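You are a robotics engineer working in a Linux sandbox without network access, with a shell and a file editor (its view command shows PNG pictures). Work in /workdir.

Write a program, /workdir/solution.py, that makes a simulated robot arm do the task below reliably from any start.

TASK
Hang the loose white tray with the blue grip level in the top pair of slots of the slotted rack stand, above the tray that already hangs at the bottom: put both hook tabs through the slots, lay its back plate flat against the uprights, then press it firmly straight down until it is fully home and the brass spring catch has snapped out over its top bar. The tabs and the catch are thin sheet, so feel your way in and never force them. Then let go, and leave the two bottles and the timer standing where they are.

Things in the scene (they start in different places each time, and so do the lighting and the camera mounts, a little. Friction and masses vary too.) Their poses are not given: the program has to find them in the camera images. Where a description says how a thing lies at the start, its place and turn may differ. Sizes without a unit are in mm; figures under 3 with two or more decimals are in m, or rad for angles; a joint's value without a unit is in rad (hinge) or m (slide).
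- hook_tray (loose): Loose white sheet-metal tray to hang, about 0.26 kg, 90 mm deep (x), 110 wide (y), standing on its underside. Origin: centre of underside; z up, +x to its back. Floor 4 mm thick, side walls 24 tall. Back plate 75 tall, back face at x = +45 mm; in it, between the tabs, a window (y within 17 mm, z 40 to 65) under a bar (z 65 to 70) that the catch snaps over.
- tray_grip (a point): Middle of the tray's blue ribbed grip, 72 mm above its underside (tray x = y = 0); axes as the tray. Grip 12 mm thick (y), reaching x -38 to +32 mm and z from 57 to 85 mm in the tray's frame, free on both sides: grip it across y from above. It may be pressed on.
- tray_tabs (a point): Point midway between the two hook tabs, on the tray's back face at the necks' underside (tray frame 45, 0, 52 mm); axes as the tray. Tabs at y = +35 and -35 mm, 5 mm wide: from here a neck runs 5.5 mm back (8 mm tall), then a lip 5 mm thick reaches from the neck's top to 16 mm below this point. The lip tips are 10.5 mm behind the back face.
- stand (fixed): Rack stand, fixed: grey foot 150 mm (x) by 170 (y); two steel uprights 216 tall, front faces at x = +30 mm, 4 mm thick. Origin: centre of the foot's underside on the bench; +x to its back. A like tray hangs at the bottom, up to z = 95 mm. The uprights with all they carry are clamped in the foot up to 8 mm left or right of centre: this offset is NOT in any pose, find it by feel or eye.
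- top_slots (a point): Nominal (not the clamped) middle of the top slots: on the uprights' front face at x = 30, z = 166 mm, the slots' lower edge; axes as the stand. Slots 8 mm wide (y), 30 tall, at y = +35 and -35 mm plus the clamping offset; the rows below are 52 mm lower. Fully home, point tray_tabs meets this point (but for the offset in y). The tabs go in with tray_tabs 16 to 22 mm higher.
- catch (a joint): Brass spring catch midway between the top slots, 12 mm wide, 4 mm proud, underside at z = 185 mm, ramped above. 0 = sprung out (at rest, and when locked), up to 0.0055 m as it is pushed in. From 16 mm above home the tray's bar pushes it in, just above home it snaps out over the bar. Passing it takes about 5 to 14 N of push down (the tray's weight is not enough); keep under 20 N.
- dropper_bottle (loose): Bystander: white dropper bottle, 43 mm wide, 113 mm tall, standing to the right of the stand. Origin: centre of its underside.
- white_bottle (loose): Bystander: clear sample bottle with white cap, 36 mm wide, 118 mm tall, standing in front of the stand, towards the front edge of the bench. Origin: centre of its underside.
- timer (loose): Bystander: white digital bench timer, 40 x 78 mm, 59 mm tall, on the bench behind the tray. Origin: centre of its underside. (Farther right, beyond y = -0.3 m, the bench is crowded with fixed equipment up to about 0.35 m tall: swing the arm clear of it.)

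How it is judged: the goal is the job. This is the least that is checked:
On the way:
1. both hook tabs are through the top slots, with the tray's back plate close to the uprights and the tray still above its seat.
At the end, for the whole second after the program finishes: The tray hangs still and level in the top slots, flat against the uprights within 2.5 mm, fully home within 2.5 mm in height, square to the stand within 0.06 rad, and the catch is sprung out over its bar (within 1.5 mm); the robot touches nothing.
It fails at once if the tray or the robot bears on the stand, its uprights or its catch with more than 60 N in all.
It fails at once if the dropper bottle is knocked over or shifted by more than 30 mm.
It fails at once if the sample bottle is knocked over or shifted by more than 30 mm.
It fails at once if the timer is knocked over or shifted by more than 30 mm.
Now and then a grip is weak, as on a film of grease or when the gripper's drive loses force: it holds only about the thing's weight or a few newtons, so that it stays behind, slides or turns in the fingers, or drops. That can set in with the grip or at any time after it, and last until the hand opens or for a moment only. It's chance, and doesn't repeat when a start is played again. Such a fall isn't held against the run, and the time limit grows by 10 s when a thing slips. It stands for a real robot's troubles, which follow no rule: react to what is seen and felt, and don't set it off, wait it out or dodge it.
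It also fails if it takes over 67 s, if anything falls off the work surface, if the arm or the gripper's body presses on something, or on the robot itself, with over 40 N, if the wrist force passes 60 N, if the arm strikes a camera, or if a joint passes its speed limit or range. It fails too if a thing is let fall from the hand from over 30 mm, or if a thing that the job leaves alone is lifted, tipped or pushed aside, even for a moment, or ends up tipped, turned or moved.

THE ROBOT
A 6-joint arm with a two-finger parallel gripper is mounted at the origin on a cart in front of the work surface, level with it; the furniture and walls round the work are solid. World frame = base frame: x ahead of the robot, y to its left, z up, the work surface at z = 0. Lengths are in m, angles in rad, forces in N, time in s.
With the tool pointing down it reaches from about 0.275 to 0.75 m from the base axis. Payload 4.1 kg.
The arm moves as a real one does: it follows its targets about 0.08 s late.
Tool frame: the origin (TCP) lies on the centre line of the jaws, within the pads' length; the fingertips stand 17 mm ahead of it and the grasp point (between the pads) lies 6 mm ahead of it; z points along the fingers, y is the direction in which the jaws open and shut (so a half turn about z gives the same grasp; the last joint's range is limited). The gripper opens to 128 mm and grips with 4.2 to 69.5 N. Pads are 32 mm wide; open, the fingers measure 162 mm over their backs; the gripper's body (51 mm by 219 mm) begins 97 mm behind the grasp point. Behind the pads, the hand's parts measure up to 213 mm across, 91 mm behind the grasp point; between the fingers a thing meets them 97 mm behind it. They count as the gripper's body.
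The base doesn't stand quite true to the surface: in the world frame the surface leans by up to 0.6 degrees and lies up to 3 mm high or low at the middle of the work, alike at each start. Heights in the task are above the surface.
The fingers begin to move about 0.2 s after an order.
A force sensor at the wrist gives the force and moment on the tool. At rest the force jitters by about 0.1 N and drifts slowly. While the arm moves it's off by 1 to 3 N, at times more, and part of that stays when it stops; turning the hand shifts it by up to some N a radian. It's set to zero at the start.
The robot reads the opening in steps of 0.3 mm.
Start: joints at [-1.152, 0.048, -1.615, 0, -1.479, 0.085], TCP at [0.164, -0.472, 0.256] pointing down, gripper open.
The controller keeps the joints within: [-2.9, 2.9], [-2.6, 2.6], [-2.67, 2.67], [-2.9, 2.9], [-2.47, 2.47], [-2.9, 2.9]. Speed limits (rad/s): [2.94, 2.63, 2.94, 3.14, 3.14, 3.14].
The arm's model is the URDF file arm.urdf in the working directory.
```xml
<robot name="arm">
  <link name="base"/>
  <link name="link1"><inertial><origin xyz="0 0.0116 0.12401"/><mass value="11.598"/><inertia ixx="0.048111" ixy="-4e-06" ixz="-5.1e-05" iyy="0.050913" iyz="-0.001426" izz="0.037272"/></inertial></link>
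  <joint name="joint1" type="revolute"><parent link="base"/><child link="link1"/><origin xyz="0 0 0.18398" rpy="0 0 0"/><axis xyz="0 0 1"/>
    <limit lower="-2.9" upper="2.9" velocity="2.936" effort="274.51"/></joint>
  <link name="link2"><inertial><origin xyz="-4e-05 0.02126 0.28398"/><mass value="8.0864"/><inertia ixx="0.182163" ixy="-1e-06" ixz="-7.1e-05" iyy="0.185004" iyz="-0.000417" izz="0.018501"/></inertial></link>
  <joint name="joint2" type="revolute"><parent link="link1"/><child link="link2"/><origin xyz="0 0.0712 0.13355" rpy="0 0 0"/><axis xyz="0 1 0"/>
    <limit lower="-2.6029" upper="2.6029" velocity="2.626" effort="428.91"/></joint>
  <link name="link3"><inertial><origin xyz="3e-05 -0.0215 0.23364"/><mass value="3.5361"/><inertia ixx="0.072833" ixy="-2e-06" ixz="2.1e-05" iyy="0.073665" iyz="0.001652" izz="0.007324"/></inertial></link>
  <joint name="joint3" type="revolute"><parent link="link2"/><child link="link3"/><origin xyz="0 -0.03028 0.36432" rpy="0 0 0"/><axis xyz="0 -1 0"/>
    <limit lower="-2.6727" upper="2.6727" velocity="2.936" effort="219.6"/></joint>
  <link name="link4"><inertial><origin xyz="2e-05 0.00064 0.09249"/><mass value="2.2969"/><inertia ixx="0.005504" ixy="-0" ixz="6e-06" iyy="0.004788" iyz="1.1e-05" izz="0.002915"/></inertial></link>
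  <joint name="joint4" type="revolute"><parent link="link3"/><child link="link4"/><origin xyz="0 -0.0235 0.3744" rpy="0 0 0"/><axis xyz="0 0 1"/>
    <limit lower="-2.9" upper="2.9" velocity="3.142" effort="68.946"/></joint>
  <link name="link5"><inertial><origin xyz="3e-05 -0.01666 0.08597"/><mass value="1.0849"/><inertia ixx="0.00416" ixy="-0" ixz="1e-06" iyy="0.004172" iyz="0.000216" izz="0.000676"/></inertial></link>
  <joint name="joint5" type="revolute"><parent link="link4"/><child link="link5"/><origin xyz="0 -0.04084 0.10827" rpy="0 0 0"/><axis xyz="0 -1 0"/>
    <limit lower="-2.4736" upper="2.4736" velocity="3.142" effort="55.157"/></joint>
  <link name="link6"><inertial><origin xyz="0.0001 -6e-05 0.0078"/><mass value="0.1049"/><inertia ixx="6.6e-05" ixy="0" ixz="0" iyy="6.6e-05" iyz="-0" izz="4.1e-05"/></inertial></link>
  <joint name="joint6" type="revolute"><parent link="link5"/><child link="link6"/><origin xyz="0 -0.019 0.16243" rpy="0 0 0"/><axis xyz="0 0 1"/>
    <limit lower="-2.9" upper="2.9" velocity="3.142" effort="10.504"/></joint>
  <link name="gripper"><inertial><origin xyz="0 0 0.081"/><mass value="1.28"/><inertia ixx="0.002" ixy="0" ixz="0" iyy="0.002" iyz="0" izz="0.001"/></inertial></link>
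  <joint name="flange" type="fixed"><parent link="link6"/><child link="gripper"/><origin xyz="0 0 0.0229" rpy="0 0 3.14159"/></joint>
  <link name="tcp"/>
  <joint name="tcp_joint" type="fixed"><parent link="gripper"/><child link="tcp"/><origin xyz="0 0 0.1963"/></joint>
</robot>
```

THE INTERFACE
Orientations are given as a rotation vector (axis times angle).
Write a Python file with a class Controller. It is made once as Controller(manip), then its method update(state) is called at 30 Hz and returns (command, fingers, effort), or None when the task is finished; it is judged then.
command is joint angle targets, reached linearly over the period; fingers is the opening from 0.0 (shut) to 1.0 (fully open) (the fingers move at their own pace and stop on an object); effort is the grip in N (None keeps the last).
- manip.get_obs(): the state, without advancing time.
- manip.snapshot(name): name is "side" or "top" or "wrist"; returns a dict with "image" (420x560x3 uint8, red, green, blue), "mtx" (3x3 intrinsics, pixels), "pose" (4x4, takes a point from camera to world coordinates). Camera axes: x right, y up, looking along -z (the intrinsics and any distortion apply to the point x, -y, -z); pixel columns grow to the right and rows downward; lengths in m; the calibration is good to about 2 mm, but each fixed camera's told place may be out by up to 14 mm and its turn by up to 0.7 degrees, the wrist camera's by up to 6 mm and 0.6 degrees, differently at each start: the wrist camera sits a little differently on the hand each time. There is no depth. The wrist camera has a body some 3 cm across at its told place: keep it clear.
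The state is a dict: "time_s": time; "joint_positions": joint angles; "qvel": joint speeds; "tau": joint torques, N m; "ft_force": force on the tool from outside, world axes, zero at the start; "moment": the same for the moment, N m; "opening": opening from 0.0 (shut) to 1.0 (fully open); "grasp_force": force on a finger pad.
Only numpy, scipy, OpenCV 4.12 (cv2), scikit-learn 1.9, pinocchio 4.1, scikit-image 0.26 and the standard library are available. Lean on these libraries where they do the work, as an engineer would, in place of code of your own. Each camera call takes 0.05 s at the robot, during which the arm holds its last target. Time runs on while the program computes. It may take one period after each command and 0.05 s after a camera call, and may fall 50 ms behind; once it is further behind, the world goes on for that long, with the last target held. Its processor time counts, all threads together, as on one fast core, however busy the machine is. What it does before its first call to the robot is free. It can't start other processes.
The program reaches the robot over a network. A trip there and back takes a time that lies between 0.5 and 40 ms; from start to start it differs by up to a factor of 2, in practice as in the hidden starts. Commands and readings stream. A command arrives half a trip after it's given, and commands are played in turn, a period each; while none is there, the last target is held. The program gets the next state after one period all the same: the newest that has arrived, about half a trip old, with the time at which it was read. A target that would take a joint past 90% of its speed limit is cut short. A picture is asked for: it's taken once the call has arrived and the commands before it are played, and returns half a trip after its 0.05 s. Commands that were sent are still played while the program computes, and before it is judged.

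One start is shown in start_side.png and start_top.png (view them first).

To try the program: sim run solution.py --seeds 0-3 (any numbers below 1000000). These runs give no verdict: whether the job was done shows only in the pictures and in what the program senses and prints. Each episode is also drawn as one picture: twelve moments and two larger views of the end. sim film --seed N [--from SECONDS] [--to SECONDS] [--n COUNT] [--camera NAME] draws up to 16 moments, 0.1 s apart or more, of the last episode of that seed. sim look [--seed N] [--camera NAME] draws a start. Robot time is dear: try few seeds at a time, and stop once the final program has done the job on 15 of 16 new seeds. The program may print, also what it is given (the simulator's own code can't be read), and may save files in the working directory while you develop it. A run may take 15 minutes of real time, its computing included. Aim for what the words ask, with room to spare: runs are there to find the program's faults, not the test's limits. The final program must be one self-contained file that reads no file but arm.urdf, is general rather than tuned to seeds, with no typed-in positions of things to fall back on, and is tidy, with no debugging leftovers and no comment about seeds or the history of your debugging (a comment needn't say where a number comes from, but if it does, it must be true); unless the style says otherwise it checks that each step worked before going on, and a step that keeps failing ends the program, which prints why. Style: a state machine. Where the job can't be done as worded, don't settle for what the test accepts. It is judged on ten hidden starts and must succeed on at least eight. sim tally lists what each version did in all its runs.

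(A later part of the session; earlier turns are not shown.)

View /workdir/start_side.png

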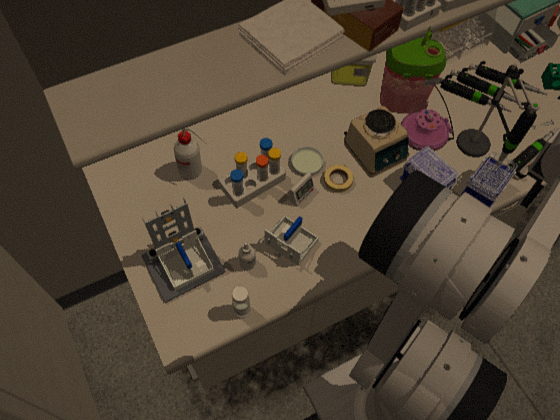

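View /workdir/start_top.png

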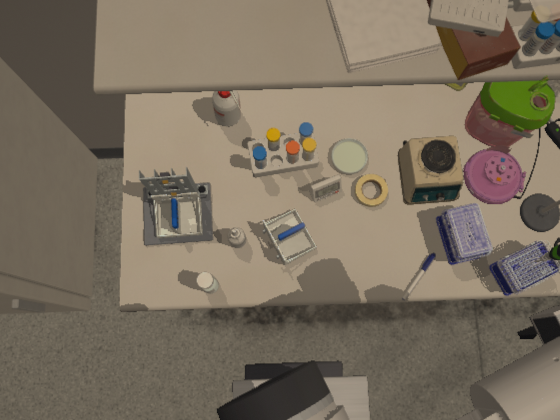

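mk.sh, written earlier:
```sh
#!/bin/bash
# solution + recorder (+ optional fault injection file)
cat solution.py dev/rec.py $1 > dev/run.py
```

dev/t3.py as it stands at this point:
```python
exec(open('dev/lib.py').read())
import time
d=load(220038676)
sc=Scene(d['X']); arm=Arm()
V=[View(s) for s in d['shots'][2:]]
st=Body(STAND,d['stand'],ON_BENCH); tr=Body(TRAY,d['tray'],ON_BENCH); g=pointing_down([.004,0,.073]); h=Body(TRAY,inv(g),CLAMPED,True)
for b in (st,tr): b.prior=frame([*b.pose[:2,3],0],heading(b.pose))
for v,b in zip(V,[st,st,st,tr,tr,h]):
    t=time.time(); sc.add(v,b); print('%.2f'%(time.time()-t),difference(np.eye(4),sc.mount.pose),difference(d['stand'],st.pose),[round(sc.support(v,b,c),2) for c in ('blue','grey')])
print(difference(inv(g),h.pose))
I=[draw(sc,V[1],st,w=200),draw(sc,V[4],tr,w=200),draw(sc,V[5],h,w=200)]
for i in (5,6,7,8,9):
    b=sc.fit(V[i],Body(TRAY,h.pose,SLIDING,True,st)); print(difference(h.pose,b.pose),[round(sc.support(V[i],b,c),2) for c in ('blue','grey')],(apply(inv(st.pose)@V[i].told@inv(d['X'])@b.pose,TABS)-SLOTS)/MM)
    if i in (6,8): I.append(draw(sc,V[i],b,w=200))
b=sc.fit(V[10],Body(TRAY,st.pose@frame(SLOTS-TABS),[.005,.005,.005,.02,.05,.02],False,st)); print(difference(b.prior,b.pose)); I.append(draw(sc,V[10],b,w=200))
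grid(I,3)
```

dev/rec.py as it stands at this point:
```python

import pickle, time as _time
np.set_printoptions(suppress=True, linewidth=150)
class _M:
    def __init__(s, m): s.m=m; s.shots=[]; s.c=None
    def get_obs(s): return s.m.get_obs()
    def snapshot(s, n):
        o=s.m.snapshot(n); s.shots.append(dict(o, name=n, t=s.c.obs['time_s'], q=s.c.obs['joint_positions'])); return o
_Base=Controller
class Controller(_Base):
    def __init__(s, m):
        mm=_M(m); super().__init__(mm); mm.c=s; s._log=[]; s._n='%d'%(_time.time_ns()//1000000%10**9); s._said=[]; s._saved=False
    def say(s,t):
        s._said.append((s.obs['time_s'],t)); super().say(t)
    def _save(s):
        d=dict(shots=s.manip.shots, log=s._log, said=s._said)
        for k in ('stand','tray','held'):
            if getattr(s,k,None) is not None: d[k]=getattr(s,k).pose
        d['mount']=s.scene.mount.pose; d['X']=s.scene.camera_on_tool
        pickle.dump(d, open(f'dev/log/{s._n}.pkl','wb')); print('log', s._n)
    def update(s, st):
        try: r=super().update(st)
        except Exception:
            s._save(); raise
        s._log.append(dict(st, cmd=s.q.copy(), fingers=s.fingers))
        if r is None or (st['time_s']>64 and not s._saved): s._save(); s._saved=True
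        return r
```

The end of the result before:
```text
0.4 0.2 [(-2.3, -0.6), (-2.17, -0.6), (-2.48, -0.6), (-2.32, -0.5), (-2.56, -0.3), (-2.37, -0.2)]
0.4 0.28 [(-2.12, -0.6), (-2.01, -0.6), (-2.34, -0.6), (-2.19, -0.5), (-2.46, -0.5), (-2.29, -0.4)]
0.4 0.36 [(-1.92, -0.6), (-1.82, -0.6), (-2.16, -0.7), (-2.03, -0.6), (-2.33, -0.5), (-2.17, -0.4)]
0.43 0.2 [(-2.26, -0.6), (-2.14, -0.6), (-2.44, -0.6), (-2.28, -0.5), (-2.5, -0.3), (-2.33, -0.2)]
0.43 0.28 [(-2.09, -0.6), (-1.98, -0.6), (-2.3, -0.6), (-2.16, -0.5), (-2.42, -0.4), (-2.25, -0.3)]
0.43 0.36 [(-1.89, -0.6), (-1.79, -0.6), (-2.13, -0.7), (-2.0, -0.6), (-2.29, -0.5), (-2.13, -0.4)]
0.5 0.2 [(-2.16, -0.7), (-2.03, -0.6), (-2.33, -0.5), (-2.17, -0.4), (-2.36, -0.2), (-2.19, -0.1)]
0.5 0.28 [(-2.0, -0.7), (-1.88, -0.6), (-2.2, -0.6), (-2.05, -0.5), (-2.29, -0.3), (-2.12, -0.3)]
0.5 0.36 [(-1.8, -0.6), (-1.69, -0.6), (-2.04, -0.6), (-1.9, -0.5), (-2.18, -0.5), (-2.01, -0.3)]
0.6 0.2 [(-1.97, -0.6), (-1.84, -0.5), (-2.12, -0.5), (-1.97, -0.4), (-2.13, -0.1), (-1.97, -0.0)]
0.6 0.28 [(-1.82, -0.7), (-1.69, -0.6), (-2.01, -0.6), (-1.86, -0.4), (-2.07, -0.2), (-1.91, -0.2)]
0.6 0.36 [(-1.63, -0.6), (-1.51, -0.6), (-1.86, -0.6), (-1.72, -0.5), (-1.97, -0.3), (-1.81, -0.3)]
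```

```bash
cd /workdir; dev/mk.sh; sim run dev/run.py --seeds 0,2,6,20
```

```text
seed 0: ran (30.13 s, 0.97 s of it while the program computed)
  peaks (forces smoothed over 0.04 s; joint_speed as a share of its limit): {'wrist_N': 19.24, 'joint_speed': 0.71}
  printed:
      0.0 s  survey
      3.0 s  locate_stand
      6.6 s  DBG stand [0.96, 0.78, 0.87, 0.91, 1.0, 0.83]
      6.6 s  locate_tray
      8.7 s  DBG tray scores [0.57 0.92] blue 1.00
      8.7 s  grasp
     10.4 s  DBG mount [-0.0006  0.0043 -0.0011 -0.0009  0.0012 -0.0149] 1.00 0.81
     12.5 s  lift
     13.1 s  DBG hold [-0.     -0.0004  0.001   0.0021  0.0045 -0.0107] shift 1.3 score 1.73
     14.7 s  DBG hold [ 0.0002 -0.0001  0.0003 -0.0003 -0.0008 -0.0022] shift 0.4 score 1.76
     14.7 s  carry
     17.6 s  align
     18.4 s  DBG hold [-0.0001 -0.0002  0.0002 -0.0026 -0.0012 -0.0008] shift 0.3 score 1.67
     18.5 s  insert
     21.5 s  DBG in [-0.1 -0.  18.9] [-2.6  0.2  0.3]
     21.5 s  assess
     21.6 s  DBG hold [ 0.0012 -0.0004 -0.0004 -0.005  -0.0178  0.0011] shift 0.5 score 1.72
     21.6 s  seat
     24.6 s  DBG seat [ 0.1  0.2 -0.8] [-9.2 -1.6 17.7]
     25.1 s  test_catch
     25.4 s  DBG tug [-1.  -0.4  0.5] [ 4.8 -0.1 -7. ] from -0.5
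     25.8 s  release
     27.1 s  verify
     28.6 s  DBG verify [-1.4  0.3 -2.5] [1.63 1.59] [ 0.001 -0.024  0.005]
     28.6 s  done: the tray hangs at home
    log 220331979
seed 2: ran (29.87 s, 0.91 s of it while the program computed)
  peaks (forces smoothed over 0.04 s; joint_speed as a share of its limit): {'wrist_N': 19.08, 'joint_speed': 0.71}
  printed:
      0.0 s  survey
      3.0 s  locate_stand
      6.7 s  DBG stand [0.97, 0.75, 0.79, 0.87, 0.94, 0.85]
      6.7 s  locate_tray
      9.4 s  DBG tray scores [0.9  0.54] blue 1.00
      9.4 s  grasp
     11.2 s  DBG mount [-0.      0.0054  0.0021 -0.006   0.0076 -0.005 ] 0.97 0.72
     13.3 s  lift
     13.9 s  DBG hold [-0.0004  0.0004  0.0005  0.0026  0.0081 -0.0098] shift 0.2 score 1.86
     15.4 s  DBG hold [ 0.0001  0.0003 -0.0005  0.0035 -0.0031 -0.0036] shift 0.4 score 1.85
     15.4 s  carry
     17.2 s  align
     18.0 s  DBG hold [-0.0001  0.0003 -0.0004  0.0042  0.002  -0.0012] shift 0.5 score 1.74
     18.2 s  insert
     21.2 s  DBG in [ 0.1 -0.  18.9] [-3.   0.1  0.4]
     21.2 s  assess
     21.3 s  DBG hold [ 0.0035 -0.     -0.0024 -0.0035 -0.0511 -0.0019] shift 0.8 score 1.73
     21.3 s  seat
     24.2 s  DBG seat [ 0.3  0.2 -0.1] [-9.5 -1.2 18.5]
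     24.7 s  test_catch
     25.1 s  DBG tug [-1.  -0.5  1.1] [ 2.6 -0.6 -7.1] from 0.1
     25.5 s  release
     26.8 s  verify
     28.4 s  DBG verify [-2.1  0.2 -0.1] [1.78 1.78] [ 0.001 -0.033  0.001]
     28.4 s  done: the tray hangs at home
    log 220331974
seed 6: ran (34.43 s, 0.77 s of it while the program computed)
  peaks (forces smoothed over 0.04 s; joint_speed as a share of its limit): {'wrist_N': 6.53, 'joint_speed': 0.71}
  printed:
      0.0 s  survey
      3.1 s  locate_stand
      6.8 s  DBG stand [0.9, 0.91, 0.87, 0.68, 1.0, 0.86]
      6.8 s  locate_tray
      9.4 s  DBG tray scores [0.46 0.72] blue 0.90
      9.4 s  grasp
     11.2 s  DBG mount [-0.0014  0.004  -0.0039 -0.001   0.0005 -0.0118] 0.91 0.87
     13.3 s  lift
     13.9 s  DBG hold [-0.0014  0.0005  0.0003 -0.      0.0035 -0.0066] shift 1.2 score 1.70
     15.4 s  DBG hold [-0.      0.0002 -0.0001  0.0022 -0.0007 -0.0006] shift 0.1 score 1.67
     15.4 s  carry
     18.8 s  align
     19.8 s  DBG hold [-0.      0.0002 -0.0005  0.0021 -0.0092  0.0004] shift 0.5 score 1.56
     20.0 s  insert
     20.4 s  DBG in [-12.9   0.5  19.2] [-2.6  0.4  0.3]
     20.4 s  assess
     20.6 s  DBG hold [ 0.0002  0.0002 -0.0001  0.0037 -0.0107 -0.0001] shift 0.5 score 1.59
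     20.6 s  withdraw
     21.1 s  align
     21.5 s  DBG hold [-0.      0.0003 -0.0003  0.0032 -0.0091  0.0004] shift 0.5 score 1.58
     21.7 s  insert
     22.1 s  DBG in [-12.9   2.2  18.9] [-2.6  0.3  0.1]
     22.1 s  assess
     22.3 s  DBG hold [ 0.0001  0.0002 -0.0003  0.0029 -0.0103 -0.0001] shift 0.5 score 1.57
     22.3 s  withdraw
     22.7 s  align
     23.2 s  DBG hold [-0.0001  0.0002 -0.0005  0.0022 -0.0087  0.0002] shift 0.6 score 1.56
     23.4 s  insert
     23.8 s  DBG in [-12.9  -1.9  18.9] [-2.9  0.4  0.2]
     23.8 s  assess
     23.9 s  DBG hold [ 0.0002  0.0002 -0.0002  0.003  -0.0112 -0.001 ] shift 0.5 score 1.61
     23.9 s  withdraw
     24.4 s  align
     24.9 s  DBG hold [-0.      0.0002 -0.0003  0.0029 -0.0091  0.0008] shift 0.5 score 1.60
     25.0 s  insert
     25.5 s  DBG in [-12.9  -0.   21.7] [-3.9  0.5  0.1]
     25.5 s  assess
     25.6 s  DBG hold [ 0.0008  0.0002  0.0002  0.0022 -0.018  -0.0013] shift 1.0 score 1.57
     25.6 s  withdraw
     26.1 s  align
     26.6 s  DBG hold [-0.      0.0002 -0.0004  0.0021 -0.0091 -0.0002] shift 0.5 score 1.60
     26.8 s  insert
     27.3 s  DBG in [-12.9   0.5  15.9] [-2.9  0.3  0.3]
     27.3 s  assess
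     27.4 s  DBG hold [-0.0009  0.0002 -0.0001  0.0027  0.0024 -0.0006] shift 0.8 score 1.54
     27.4 s  withdraw
     27.9 s  align
     28.4 s  DBG hold [-0.      0.0002 -0.0003  0.0031 -0.0088  0.0008] shift 0.5 score 1.61
     28.6 s  insert
     29.0 s  DBG in [-12.9   3.6  19.3] [-3.   0.5  0.4]
     29.0 s  assess
     29.2 s  DBG hold [ 0.0001  0.0002 -0.0004  0.004  -0.0104 -0.0008] shift 0.5 score 1.61
     29.2 s  withdraw
     29.6 s  align
     30.2 s  DBG hold [-0.      0.0002 -0.0004  0.0028 -0.0092 -0.0018] shift 0.5 score 1.59
     30.4 s  insert
     30.8 s  DBG in [-12.9  -3.4  18.9] [-2.7  0.4 -0. ]
     30.8 s  assess
     30.9 s  DBG hold [ 0.0002  0.0003 -0.0001  0.0042 -0.0111 -0.0009] shift 0.5 score 1.59
     30.9 s  withdraw
     31.4 s  align
     31.9 s  DBG hold [-0.      0.0002 -0.0002  0.0029 -0.0085  0.0004] shift 0.5 score 1.61
     32.0 s  insert
     32.5 s  DBG in [-12.9  -0.1  19. ] [-3.8  0.5  0.6]
     32.5 s  assess
     32.7 s  DBG hold [-0.0001  0.0002 -0.0005  0.0028 -0.0094  0.0006] shift 0.6 score 1.58
     32.7 s  withdraw
     33.1 s  giving up: step 'align' keeps failing
    log 220332024
seed 20: ran (56.33 s, 1.35 s of it while the program computed)
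  peaks (forces smoothed over 0.04 s; joint_speed as a share of its limit): {'wrist_N': 19.82, 'joint_speed': 0.7}
  printed:
      0.0 s  survey
      2.7 s  locate_stand
      6.6 s  DBG stand [0.92, 1.0, 0.85, 0.96, 1.0, 0.75]
      6.6 s  locate_tray
      8.6 s  DBG tray scores [0.7  0.43] blue 0.98
      8.6 s  grasp
     10.5 s  DBG mount [-0.0007  0.0014 -0.002   0.0004 -0.0009 -0.0082] 0.90 0.82
     12.5 s  lift
     13.1 s  DBG hold [ 0.0005 -0.0001  0.0009 -0.0073 -0.0007 -0.0064] shift 1.1 score 1.82
     14.7 s  DBG hold [-0.     -0.0001 -0.0001 -0.0022 -0.0004 -0.0002] shift 0.1 score 1.78
     14.7 s  carry
     16.3 s  align
     17.3 s  DBG hold [ 0.0002 -0.0001  0.001  -0.0008 -0.0014  0.0021] shift 1.0 score 1.78
     17.5 s  insert
     21.2 s  DBG in [ 3.1 -0.  19. ] [-2.  -0.2  0.1]
     21.2 s  assess
     21.3 s  DBG hold [ 0.      0.0004 -0.0019  0.0043 -0.0526 -0.0037] shift 2.8 score 1.68
     21.3 s  the tray has slipped by 3 mm and 0.05 rad
     21.3 s  withdraw
     23.3 s  align
     24.2 s  DBG hold [-0.0019  0.0003 -0.0005  0.004   0.0195  0.0004] shift 1.6 score 1.65
     24.2 s  the tray has slipped by 2 mm and 0.02 rad
     24.2 s  align
     25.0 s  DBG hold [-0.0002 -0.      0.0008  0.0006  0.0059 -0.0001] shift 0.5 score 1.67
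     25.2 s  insert
     29.0 s  DBG in [ 3.  0. 19.] [-2.1  0.1  0.7]
     29.0 s  assess
     29.1 s  DBG hold [-0.0002  0.0001 -0.0023  0.0001 -0.0504  0.0007] shift 2.9 score 1.61
     29.1 s  the tray has slipped by 3 mm and 0.05 rad
     29.1 s  withdraw
     31.0 s  carry_back
     33.4 s  DBG hold [ 0.0039 -0.0004 -0.0019 -0.0025 -0.0401  0.0035] shift 1.8 score 1.82
     33.4 s  the tray has slipped by 2 mm and 0.04 rad
     33.4 s  put_down
     36.8 s  grasp
     37.6 s  DBG mount [-0.0007  0.0023 -0.0019 -0.0025 -0.0009 -0.0077] 0.93 0.84
     39.7 s  lift
     40.3 s  DBG hold [ 0.0008  0.0001  0.0014 -0.0039 -0.0003 -0.0038] shift 1.6 score 1.82
     41.9 s  DBG hold [-0.     -0.0001  0.0001 -0.0018  0.0003 -0.0002] shift 0.0 score 1.73
     41.9 s  carry
     43.6 s  align
     44.6 s  DBG hold [-0.0003 -0.0002  0.0011 -0.0018  0.0047 -0.0008] shift 0.9 score 1.79
     44.8 s  insert
     47.7 s  DBG in [-0.1 -0.1 18.9] [-2.8  0.   0.7]
     47.7 s  assess
     47.8 s  DBG hold [ 0.0031  0.0004 -0.0009  0.0023 -0.0451 -0.0043] shift 1.3 score 1.65
     47.8 s  seat
     50.8 s  DBG seat [ 0.2 -0.  -1.1] [-10.5  -0.3  19. ]
     51.1 s  test_catch
     51.6 s  DBG tug [-1.1 -0.1  0.2] [ 4.1 -0.5 -7. ] from -0.5
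     51.9 s  release
     53.2 s  verify
     54.9 s  DBG verify [-2.   0.1 -0.5] [1.85 1.85] [-0.006 -0.029 -0.002]
     54.9 s  done: the tray hangs at home
    log 220331974
seed 0 drawn, picture: /workdir/pics/film_7_0.png
seed 2 drawn, picture: /workdir/pics/film_7_2.png
seed 6 drawn, picture: /workdir/pics/film_7_6.png
seed 20 drawn, picture: /workdir/pics/film_7_20.png
4 run
```

```bash
cd /workdir; sed -i "s/s._n='%d'%(_time.time_ns()\/\/1000000%10\*\*9)/s._n=__import__('os').urandom(3).hex()/" dev/rec.py; python - <<'E'
exec(open('dev/lib.py').read())
d=load(220332024); d['shots']=d['shots'][:13]; sheet(d)
sc=Scene(d['X']); sc.mount.pose=d['mount']
V=[View(s) for s in d['shots'][2:]]
st=Body(STAND,d['stand'],ON_BENCH); tr=Body(TRAY,d['tray'],ON_BENCH); h=Body(TRAY,d['held'],CLAMPED,True)
grid([draw(sc,V[0],st,w=200),draw(sc,V[1],st,w=200),draw(sc,V[8],st,w=200),draw(sc,V[3],tr,w=200),draw(sc,V[4],tr,w=200),draw(sc,V[8],h,w=200)],3)
trace(d,19.9,21,2)
d=load(220331974); print(d['said'][-1]); trace(d,17.4,24,4)
E
```

View /tmp/a.png

View /tmp/b.png

```text
19.93 [-15.1  -0.2  19.7] [-15.5  -0.   19. ] [0. 0. 0.] [0. 0. 0.] 11.5 65.0
20.00 [-15.1  -0.2  19.6] [-15.2  -0.   19. ] [0.2 0.2 0. ] [ 0.   -0.    0.01] 11.5 65.0
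20.07 [-15.1  -0.2  19.6] [-14.7  -0.   19. ] [-0.   0.3 -0.1] [-0.01  0.02  0.  ] 11.5 65.0
20.13 [-15.1  -0.1  19.7] [-14.2  -0.   19. ] [-0.   0.2 -0.1] [-0.    0.03 -0.  ] 11.5 65.0
20.20 [-14.9   0.1  19.7] [-13.6  -0.   19. ] [ 0.  -0.   0.1] [-0.01  0.03  0.  ] 11.5 65.0
20.27 [-14.4   0.5  19.7] [-13.1  -0.   19. ] [-0.1  0.2 -0. ] [0.01 0.02 0.01] 11.5 65.0
20.33 [-13.6   0.7  19.6] [-12.6  -0.   19. ] [-0.1  0.2 -0.1] [-0.   -0.    0.01] 11.5 65.0
20.40 [-13.    0.7  19.3] [-12.2  -0.   19. ] [-0.1  0.3 -0. ] [0.   0.01 0.  ] 11.5 65.0
20.47 [-12.9   0.4  19. ] [-12.2  -0.   19. ] [-2.8  0.4  0.5] [0.05 0.62 0.09] 11.5 65.0
20.53 [-12.9   0.2  18.7] [-12.2  -0.   19. ] [-4.7  0.3  0.7] [0.07 0.96 0.09] 11.5 65.0
20.60 [-12.9   0.1  18.5] [-12.5  -0.   19. ] [-5.   0.3  0.5] [0.08 1.07 0.09] 11.5 65.0
20.75 [-12.9   0.1  18.5] [-13.  -0.  19.] [-5.   0.5  0.5] [0.08 1.1  0.11] 11.5 65.0
20.82 [-12.9   0.1  18.6] [-13.5  -0.   19. ] [-3.5  0.4 -0.3] [0.11 0.77 0.1 ] 11.5 65.0
20.88 [-12.9   0.   18.6] [-14.  -0.  19.] [-1.8  0.3 -0.2] [0.04 0.43 0.07] 11.5 65.0
20.95 [-13.1  -0.2  18.8] [-14.6  -0.   19. ] [-0.   0.3 -0.1] [0.01 0.03 0.02] 11.5 65.0
(54.8583, 'done: the tray hangs at home')
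17.50 [-14.9  -0.1  20.3] [-14.7   0.1  19.6] [0. 0. 0.] [0. 0. 0.] 11.8 36.3
17.63 [-14.8   0.   20.2] [-13.6   0.1  19.6] [-0.   0.2  0.1] [-0.    0.01 -0.01] 11.8 36.3
17.77 [-13.6   0.5  20. ] [-12.5   0.1  19.6] [-0.1  0.1  0.2] [ 0.01 -0.   -0.01] 11.8 36.3
17.90 [-12.2   0.6  19.6] [-11.8   0.1  19.6] [ 0.1  0.2 -0.2] [ 0.01 -0.02 -0.01] 11.8 36.3
18.03 [-11.5   0.3  19.4] [-11.3   0.1  19.6] [ 0.1  0.2 -0.1] [ 0.01 -0.01 -0.01] 11.8 36.3
18.17 [-11.3   0.1  19.5] [-10.8   0.1  19.6] [-0.1  0.1 -0. ] [-0.  0. -0.] 11.8 36.3
18.30 [-10.8   0.1  19.7] [-10.4   0.1  19.6] [ 0.1 -0.   0. ] [ 0.01 -0.01 -0.02] 11.8 36.3
18.43 [-10.3   0.1  19.7] [-9.9  0.1 19.6] [-0.1  0.1 -0. ] [ 0.   -0.   -0.01] 11.8 36.3
18.57 [-9.8  0.1 19.6] [-9.4  0.1 19.6] [-0.1  0.2 -0.1] [ 0.01 -0.   -0.01] 11.8 36.3
18.70 [-9.4  0.1 19.6] [-9.   0.1 19.6] [-0.1 -0.1 -0.1] [ 0.01 -0.   -0.01] 11.8 36.3
18.83 [-8.9  0.1 19.6] [-8.5  0.1 19.6] [ 0.1  0.3 -0. ] [ 0.01  0.   -0.01] 11.8 36.3
18.97 [-8.4  0.1 19.6] [-7.6  0.1 19.6] [0.  0.2 0. ] [ 0.02 -0.01 -0.  ] 11.8 36.3
19.10 [-7.5  0.1 19.7] [-6.5  0.1 19.6] [-0.   0.3  0.2] [-0.01  0.   -0.01] 11.8 36.3
19.23 [-6.3  0.1 19.6] [-5.5  0.1 19.6] [ 0.3  0.1 -0.3] [ 0.01 -0.01 -0.01] 11.8 36.3
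19.37 [-5.3  0.1 19.5] [-4.4  0.1 19.6] [-0.1  0.1  0.3] [ 0.01  0.   -0.01] 11.8 36.3
19.50 [-4.3  0.1 19.5] [-3.3  0.1 19.6] [-0.1  0.2 -0.2] [ 0.01 -0.01 -0.  ] 11.8 36.3
19.63 [-3.2  0.1 19.6] [-2.3  0.1 19.6] [ 0.1  0.1 -0.1] [-0.   -0.01 -0.  ] 11.8 36.3
19.77 [-2.1  0.1 19.6] [-1.3  0.1 19.6] [ 0.2 -0.1 -0.1] [ 0.01 -0.   -0.  ] 11.8 36.3
19.90 [-1.2  0.1 19.6] [-0.9  0.1 19.6] [ 0.   0.2 -0.1] [ 0.01 -0.02 -0.01] 11.8 36.3
20.03 [-0.8  0.  19.5] [-0.4  0.1 19.6] [ 0.1  0.2 -0.1] [-0.    0.   -0.01] 11.8 36.3
20.17 [-0.4  0.1 19.7] [ 0.1  0.1 19.6] [-0.   0.2 -0.3] [ 0.01 -0.01 -0.  ] 11.8 36.3
20.30 [-0.1 -0.  19.6] [ 0.5  0.1 19.6] [-1.5  0.3  0.2] [-0.01  0.29 -0.07] 11.8 36.3
20.43 [ 0.4  0.  19.6] [ 1.   0.1 19.6] [-1.5  0.2  0.2] [-0.    0.26 -0.07] 11.8 36.3
20.57 [ 0.9  0.  19.6] [ 1.5  0.1 19.6] [-1.9  0.3  0.3] [ 0.    0.41 -0.1 ] 11.8 36.3
20.70 [ 1.4  0.  19.6] [ 1.9  0.1 19.6] [-2.2 -0.2  0.4] [-0.02  0.45 -0.11] 11.8 36.3
20.83 [ 1.9  0.  19.6] [ 2.4  0.1 19.6] [-2.1 -0.   0.3] [-0.03  0.45 -0.11] 11.8 36.3
20.97 [ 2.4  0.  19.6] [ 2.9  0.1 19.6] [-2.1 -0.   0.3] [-0.02  0.45 -0.11] 11.8 36.3
21.10 [ 2.9  0.1 19.6] [ 3.3  0.1 19.6] [-2.   0.   0.4] [-0.03  0.45 -0.11] 11.8 36.3
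21.23 [ 3.4  0.1 19.6] [ 3.7  0.1 19.6] [-2.1 -0.1  0. ] [-0.01  0.45 -0.1 ] 11.8 36.3
21.44 [ 3.8  0.1 19.6] [ 3.1  0.1 19.6] [-1.8  0.   0. ] [-0.06  0.38 -0.1 ] 11.8 36.3
21.57 [ 3.5 -0.  19.5] [ 2.1  0.1 19.6] [ 0.1  0.1 -0.2] [ 0.03 -0.02 -0.01] 11.8 36.3
21.71 [ 2.3 -0.5 19.4] [ 1.   0.1 19.6] [ 0.1  0.1 -0.4] [-0.   -0.02 -0.01] 11.8 36.3
21.84 [ 1.  -0.4 19.6] [-0.   0.1 19.6] [0.1 0.1 0.1] [-0.   -0.01 -0.01] 11.8 36.3
21.98 [-0.1 -0.1 19.8] [-1.1  0.1 19.6] [-0.   0.  -0.1] [ 0.02 -0.02 -0.  ] 11.8 36.3
22.11 [-1.2  0.1 19.7] [-2.2  0.1 19.6] [0.1 0.2 0.1] [ 0.   -0.02 -0.02] 11.8 36.3
22.24 [-2.3  0.1 19.5] [-3.2  0.1 19.6] [ 0.1  0.2 -0.2] [ 0.   -0.02 -0.02] 11.8 36.3
22.38 [-3.3  0.1 19.6] [-4.3  0.1 19.6] [ 0.3  0.2 -0.1] [ 0.   -0.02 -0.  ] 11.8 36.3
22.51 [-4.4  0.1 19.6] [-5.3  0.1 19.6] [-0.  0.  0.] [ 0.   -0.02 -0.01] 11.8 36.3
22.64 [-5.4  0.1 19.6] [-6.4  0.1 19.6] [ 0.2  0.3 -0.2] [ 0.01 -0.02 -0.  ] 11.8 36.3
22.77 [-6.5  0.1 19.6] [-7.4  0.1 19.6] [ 0.2 -0.2 -0.1] [ 0.   -0.01 -0.  ] 11.8 36.3
22.91 [-7.5  0.1 19.6] [-8.4  0.1 19.6] [ 0.2  0.1 -0.1] [ 0.02 -0.02 -0.01] 11.8 36.3
23.04 [-8.5  0.1 19.6] [-9.5  0.1 19.6] [ 0.3  0.3 -0.2] [ 0.01 -0.01 -0.  ] 11.8 36.3
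23.18 [-9.6  0.1 19.6] [-10.5   0.1  19.6] [ 0.4 -0.  -0.4] [ 0.01 -0.01 -0.  ] 11.8 36.3
23.31 [-10.6   0.1  19.6] [-11.3   0.1  19.6] [ 0.2  0.1 -0.2] [ 0.   -0.01 -0.  ] 11.8 36.3
23.44 [-11.4   0.2  19.6] [-11.5   0.1  19.5] [ 0.5  0.1 -0.1] [ 0.02 -0.08  0.01] 11.8 36.3
23.57 [-13.2   0.5  20.2] [-12.1   0.1  19.2] [-0.5  0.1 -0.2] [-0.01  0.04  0.  ] 11.8 36.3
23.71 [-11.6   0.9  20.4] [-12.4   0.1  19. ] [-0.5  0.3  0.5] [ 0.01 -0.1  -0.01] 11.8 36.3
23.84 [-10.3   0.7  17.7] [-12.4   0.1  19. ] [ 1.  -0.1  0.1] [ 0.03 -0.2  -0.01] 11.8 36.3
23.98 [-12.5  -0.2  16.9] [-12.4   0.1  19. ] [ 0.1 -0.1 -0.5] [ 0.01 -0.11 -0.  ] 11.8 36.3
```

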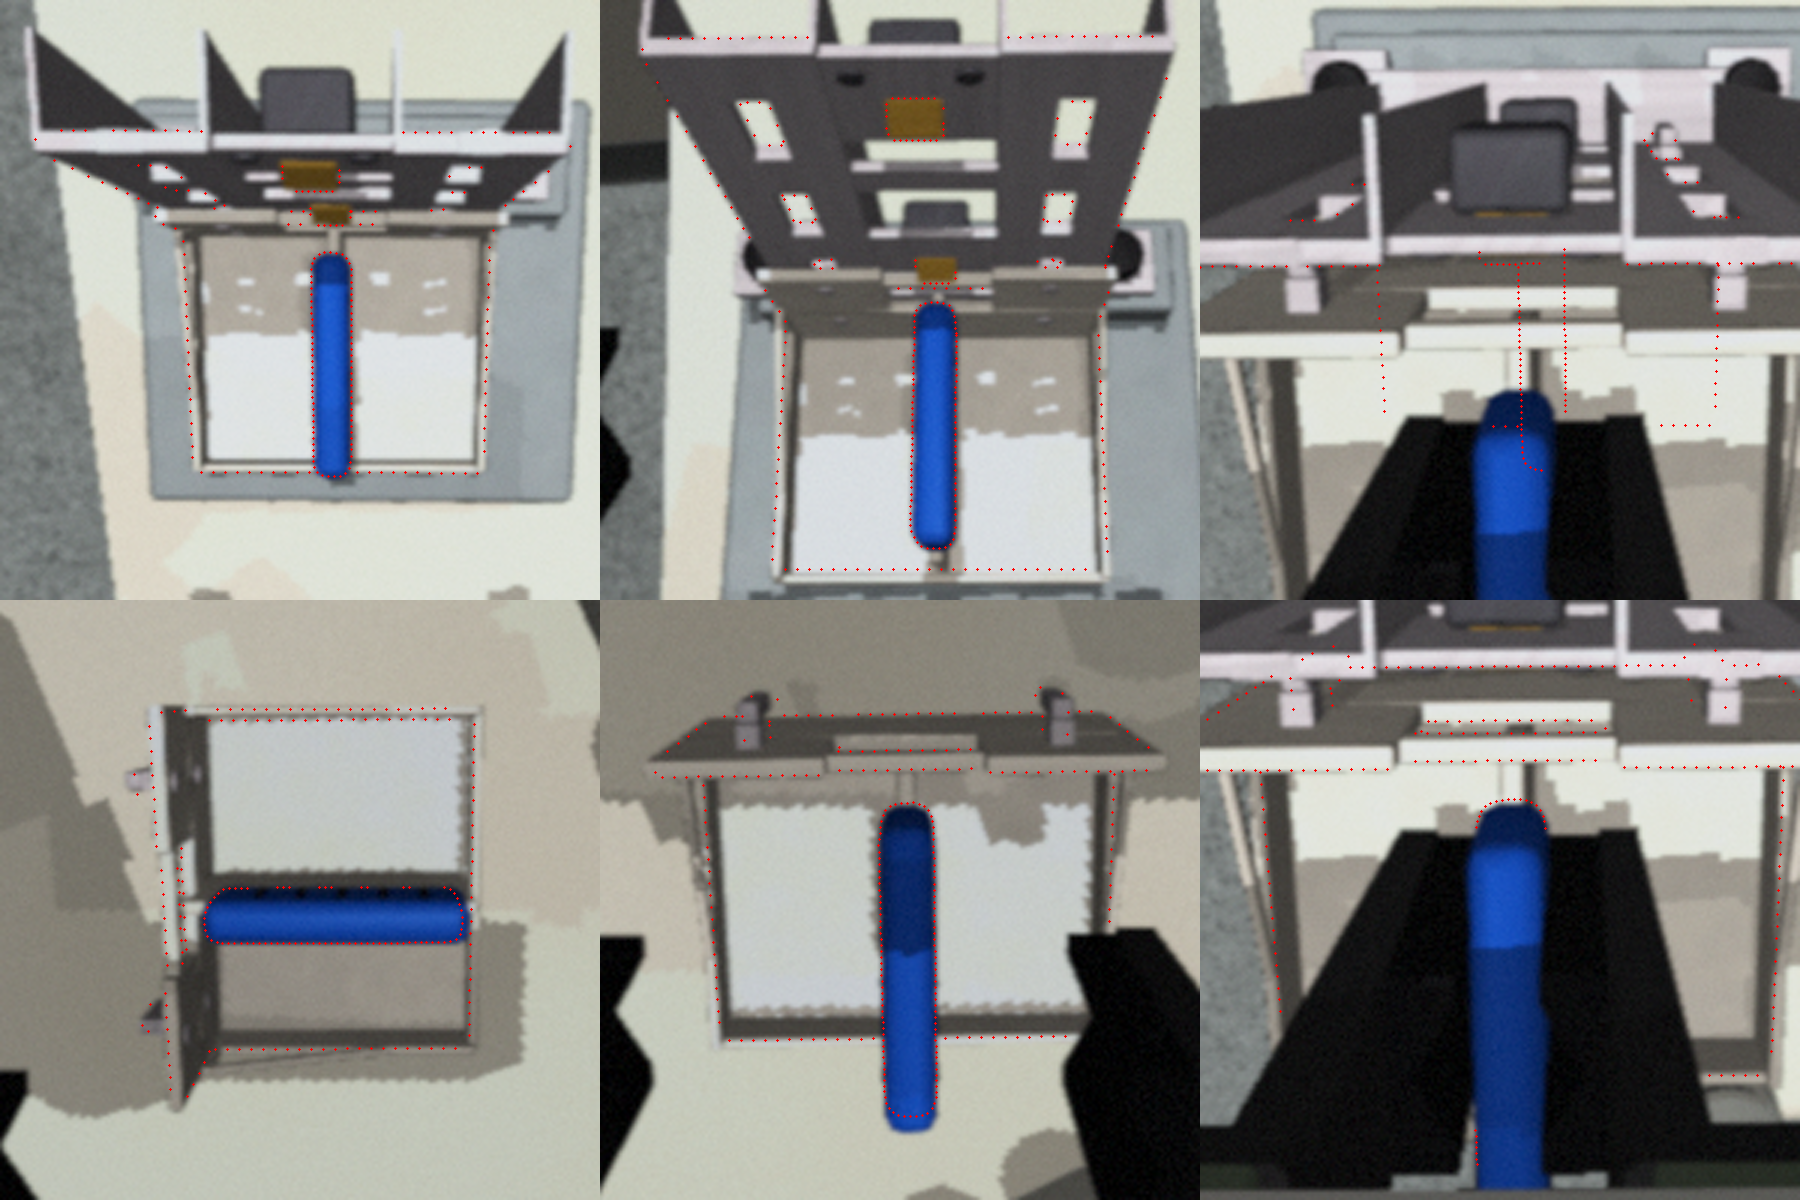

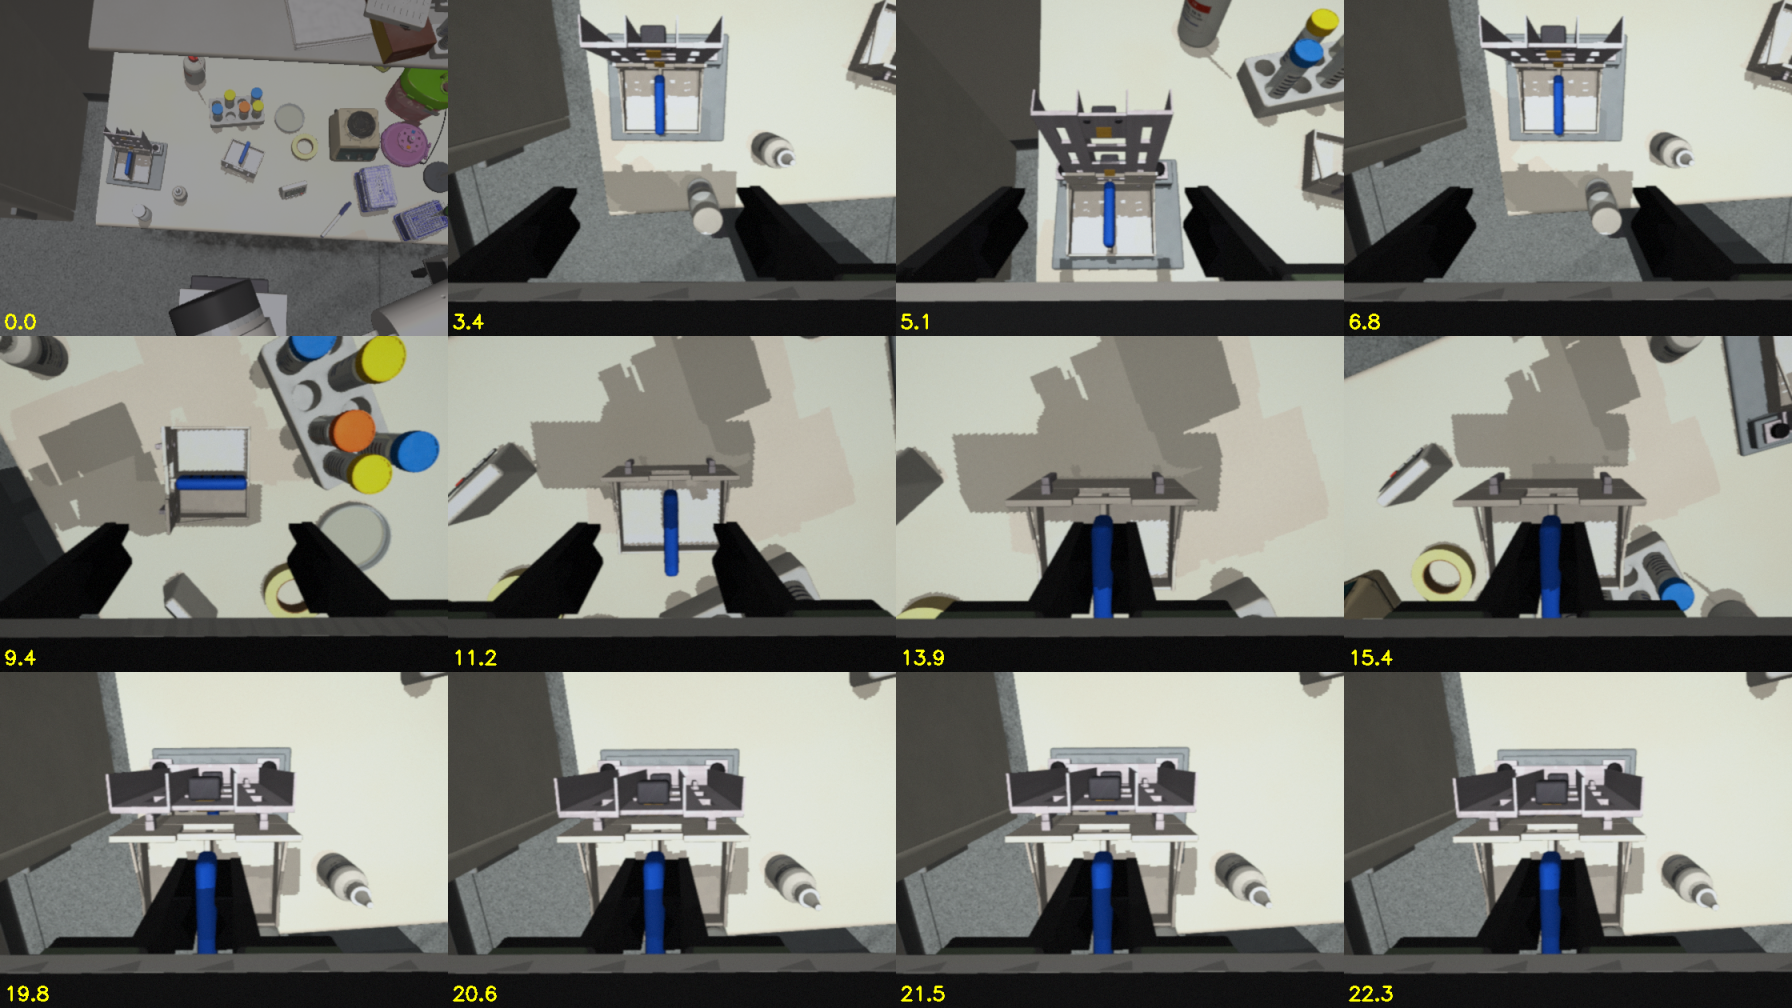

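```bash
cd /workdir; cat > dev/t4.py <<'E'
exec(open('dev/lib.py').read())
for n in (220332024,220331974,220331979):
    d=load(n); print(n,d['tray'][2,3],d['stand'][2,3])
    sc=Scene(d['X']); sc.mount.pose=d['mount']
    V=[View(s) for s in d['shots'][2:]]
    st=Body(STAND,d['stand'],ON_BENCH)
    for v in V[:2]:
        P,uv,N,C=sc.outline(v,st); print(' bias coarse',np.nanmedian(v.edge_offsets(uv,N,C,7)[C=='blue']),'fine',np.nanmedian(v.edge_offsets(uv,N,C,3)[C=='blue']))
    for v in V[3:5]:
        b=Body(TRAY,frame([*d['tray'][:2,3],0],heading(d['tray'])),ON_BENCH)
        for reach, noise in ((28, 12), (14, 8), (7, 6), (5, 3), (3, 1.5), (2, 1)):
            sc.solve({(v, b): sc.match(v, b, reach)}, [b], reach / 4, noise)
            P,uv,N,C=sc.outline(v,b)
            print('   ',reach,difference(b.prior,b.pose),round(sc.support(v,b,'blue'),2),round(sc.support(v,b,'grey'),2),np.nanmedian(v.edge_offsets(uv,N,C,7)[C=='blue']).round(2),np.nanmedian(v.edge_offsets(uv,N,C,3)[C=='blue']).round(2))
d=load(220331974); print([(round(l['time_s'],1),round(l['grasp_force'],1)) for l in d['log'][370:1200:10]])
E
OMP_NUM_THREADS=1 python dev/t4.py
```

```text
220332024 -0.008988280686366246 -0.0017934947628707506
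 bias coarse -0.7729430916412937 fine -0.47314111633023936
 bias coarse -0.5460093479106013 fine -0.6440091000315826
    28 [-0.0014 -0.0014 -0.0002  0.0001 -0.     -0.    ] 1.0 0.8 -0.45 0.27
    14 [-0.0014 -0.0014 -0.0005  0.0002 -0.     -0.0031] 1.0 0.8 -0.36 0.3
    7 [-0.0013 -0.0013 -0.0007  0.0003 -0.     -0.003 ] 1.0 0.78 -0.34 0.3
    5 [-0.0004 -0.0005 -0.0056 -0.0032 -0.0036 -0.0008] 0.87 0.78 -0.35 0.32
    3 [-0.0001 -0.0001 -0.0074 -0.0043 -0.0041 -0.0013] 0.88 0.68 -0.42 0.26
    2 [-0.0001 -0.0002 -0.0085 -0.0099 -0.0013 -0.0018] 0.88 0.77 -0.42 0.25
    28 [ 0.0004  0.0004 -0.0006  0.     -0.      0.0016] 0.93 0.7 -0.8 0.12
    14 [ 0.0003  0.0004 -0.0012  0.     -0.      0.0015] 0.93 0.69 -0.74 0.15
    7 [ 0.0001  0.0004 -0.0016  0.     -0.      0.0011] 0.93 0.68 -0.71 0.15
    5 [ 0.0008  0.0004 -0.0025 -0.0015 -0.0019 -0.0001] 0.92 0.83 -0.76 0.13
    3 [ 0.0007  0.0005 -0.0027 -0.      0.001  -0.0016] 0.92 0.87 -0.78 0.13
    2 [ 0.0007  0.0006 -0.0027  0.0014  0.0025 -0.0021] 0.92 0.88 -0.83 0.11
220331974 -0.0009923272400333624 -0.0005452412059670736
 bias coarse -0.5282770158936954 fine -0.2962769108456429
 bias coarse -0.40932852633084643 fine -0.2606157080374715
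    28 [-0.0045 -0.0007 -0.0005 -0.0002 -0.0001 -0.001 ] 0.96 0.59 -0.66 0.18
    14 [-0.0046 -0.0007 -0.0006 -0.0004 -0.0001 -0.0031] 0.96 0.57 -0.65 0.19
    7 [-0.0046 -0.0007 -0.0009 -0.0006 -0.0001 -0.0032] 0.97 0.54 -0.62 0.22
    5 [-0.0043 -0.0005 -0.0022  0.0008 -0.003  -0.0048] 0.98 0.5 -0.17 0.33
    3 [-0.0037 -0.0003 -0.0013  0.0016 -0.0053 -0.0049] 0.96 0.66 -0.3 0.32
    2 [-0.0035 -0.0002 -0.0005  0.0015 -0.0082 -0.0037] 0.98 0.68 -0.36 0.3
    28 [-0.0039 -0.0004 -0.0008  0.0004 -0.0001 -0.0072] 0.87 0.75 -0.82 -0.07
    14 [-0.0041 -0.0004 -0.0011  0.0007 -0.0001 -0.0084] 0.88 0.73 -0.79 -0.03
    7 [-0.0042 -0.0003 -0.0016  0.0009 -0.0001 -0.0104] 0.88 0.64 -0.7 0.0
    5 [-0.0034 -0.0003 -0.0007  0.0029 -0.0067 -0.0014] 0.89 0.78 -0.84 -0.06
    3 [-0.0032 -0.     -0.0008  0.006  -0.0099 -0.0007] 0.9 0.83 -0.8 -0.02
    2 [-0.0032 -0.     -0.0006  0.0066 -0.0097 -0.0004] 0.89 0.82 -0.8 -0.01
220331979 -0.0010546356345336727 -0.0005924392819587786
 bias coarse -0.7251076414697171 fine -0.002531321911927648
 bias coarse -0.4288650167904894 fine -0.49505927638345426
    28 [-0.0005 -0.0006 -0.0003  0.0001 -0.     -0.0015] 1.0 0.81 -0.48 0.52
    14 [-0.0004 -0.0005 -0.0006  0.0003 -0.     -0.0001] 1.0 0.81 -0.48 0.52
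    7 [-0.0004 -0.0005 -0.0009  0.0004 -0.     -0.0002] 1.0 0.79 -0.43 0.55
    5 [-0.0002 -0.0001 -0.0006  0.0006 -0.0002 -0.    ] 1.0 0.91 -0.79 0.19
    3 [-0.0002  0.0001 -0.0008  0.0018  0.0002  0.0007] 1.0 0.92 -0.76 0.22
    2 [-0.0003  0.0004 -0.0009  0.0055  0.0009  0.0019] 1.0 0.9 -0.76 0.22
    28 [-0.0003  0.0001 -0.0004  0.0001 -0.     -0.0021] 1.0 0.68 -0.44 0.31
    14 [-0.0004  0.0001 -0.0007  0.0003 -0.     -0.0025] 1.0 0.71 -0.41 0.33
    7 [-0.0006  0.0002 -0.0011  0.0005 -0.     -0.0026] 1.0 0.73 -0.38 0.35
    5 [-0.0002  0.     -0.0018 -0.0018 -0.0053 -0.0003] 0.96 0.84 -0.38 0.35
    3 [-0.0001 -0.0001 -0.0023 -0.0034 -0.0073  0.0002] 0.95 0.85 -0.38 0.34
    2 [-0.0001 -0.0002 -0.0024 -0.0054 -0.0084 -0.0001] 0.94 0.86 -0.39 0.32
[(13.7, 36.3), (14.0, 36.3), (14.4, 36.3), (14.8, 36.3), (15.1, 36.3), (15.4, 36.3), (15.8, 36.3), (16.1, 36.3), (16.4, 36.3), (16.8, 36.3), (17.1, 36.3), (17.5, 36.3), (17.8, 36.3), (18.2, 36.3), (18.5, 36.3), (18.8, 36.3), (19.2, 36.3), (19.5, 36.3), (19.8, 36.3), (20.2, 36.3), (20.5, 36.3), (20.8, 36.3), (21.2, 36.3), (21.6, 36.3), (21.9, 36.3), (22.2, 36.3), (22.6, 36.3), (22.9, 36.3), (23.2, 36.3), (23.6, 36.3), (23.9, 36.3), (24.3, 36.3), (24.6, 36.3), (25.0, 36.3), (25.4, 36.3), (25.7, 36.3), (26.1, 36.3), (26.4, 36.3), (26.7, 36.3), (27.1, 36.3), (27.4, 36.3), (27.7, 36.3), (28.1, 36.3), (28.4, 36.3), (28.7, 36.3), (29.1, 36.3), (29.4, 36.3), (29.8, 36.3), (30.1, 36.3), (30.4, 36.3), (30.8, 36.3), (31.1, 36.3), (31.4, 65.0), (31.8, 65.0), (32.1, 65.0), (32.5, 65.0), (32.8, 65.0), (33.1, 65.0), (33.5, 65.0), (33.9, 65.0), (34.2, 65.0), (34.5, 65.0), (34.9, 65.0), (35.2, 65.0), (35.5, 65.0), (35.9, 0.0), (36.2, 0.0), (36.5, 0.0), (36.9, 0.0), (37.2, 0.0), (37.5, 0.0), (38.1, 0.0), (38.4, 0.0), (38.8, 0.0), (39.1, 0.0), (39.4, 0.0), (39.8, 65.0), (40.1, 65.0), (40.8, 65.0), (41.1, 65.0), (41.4, 65.0), (41.8, 65.0), (42.2, 65.0)]
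```

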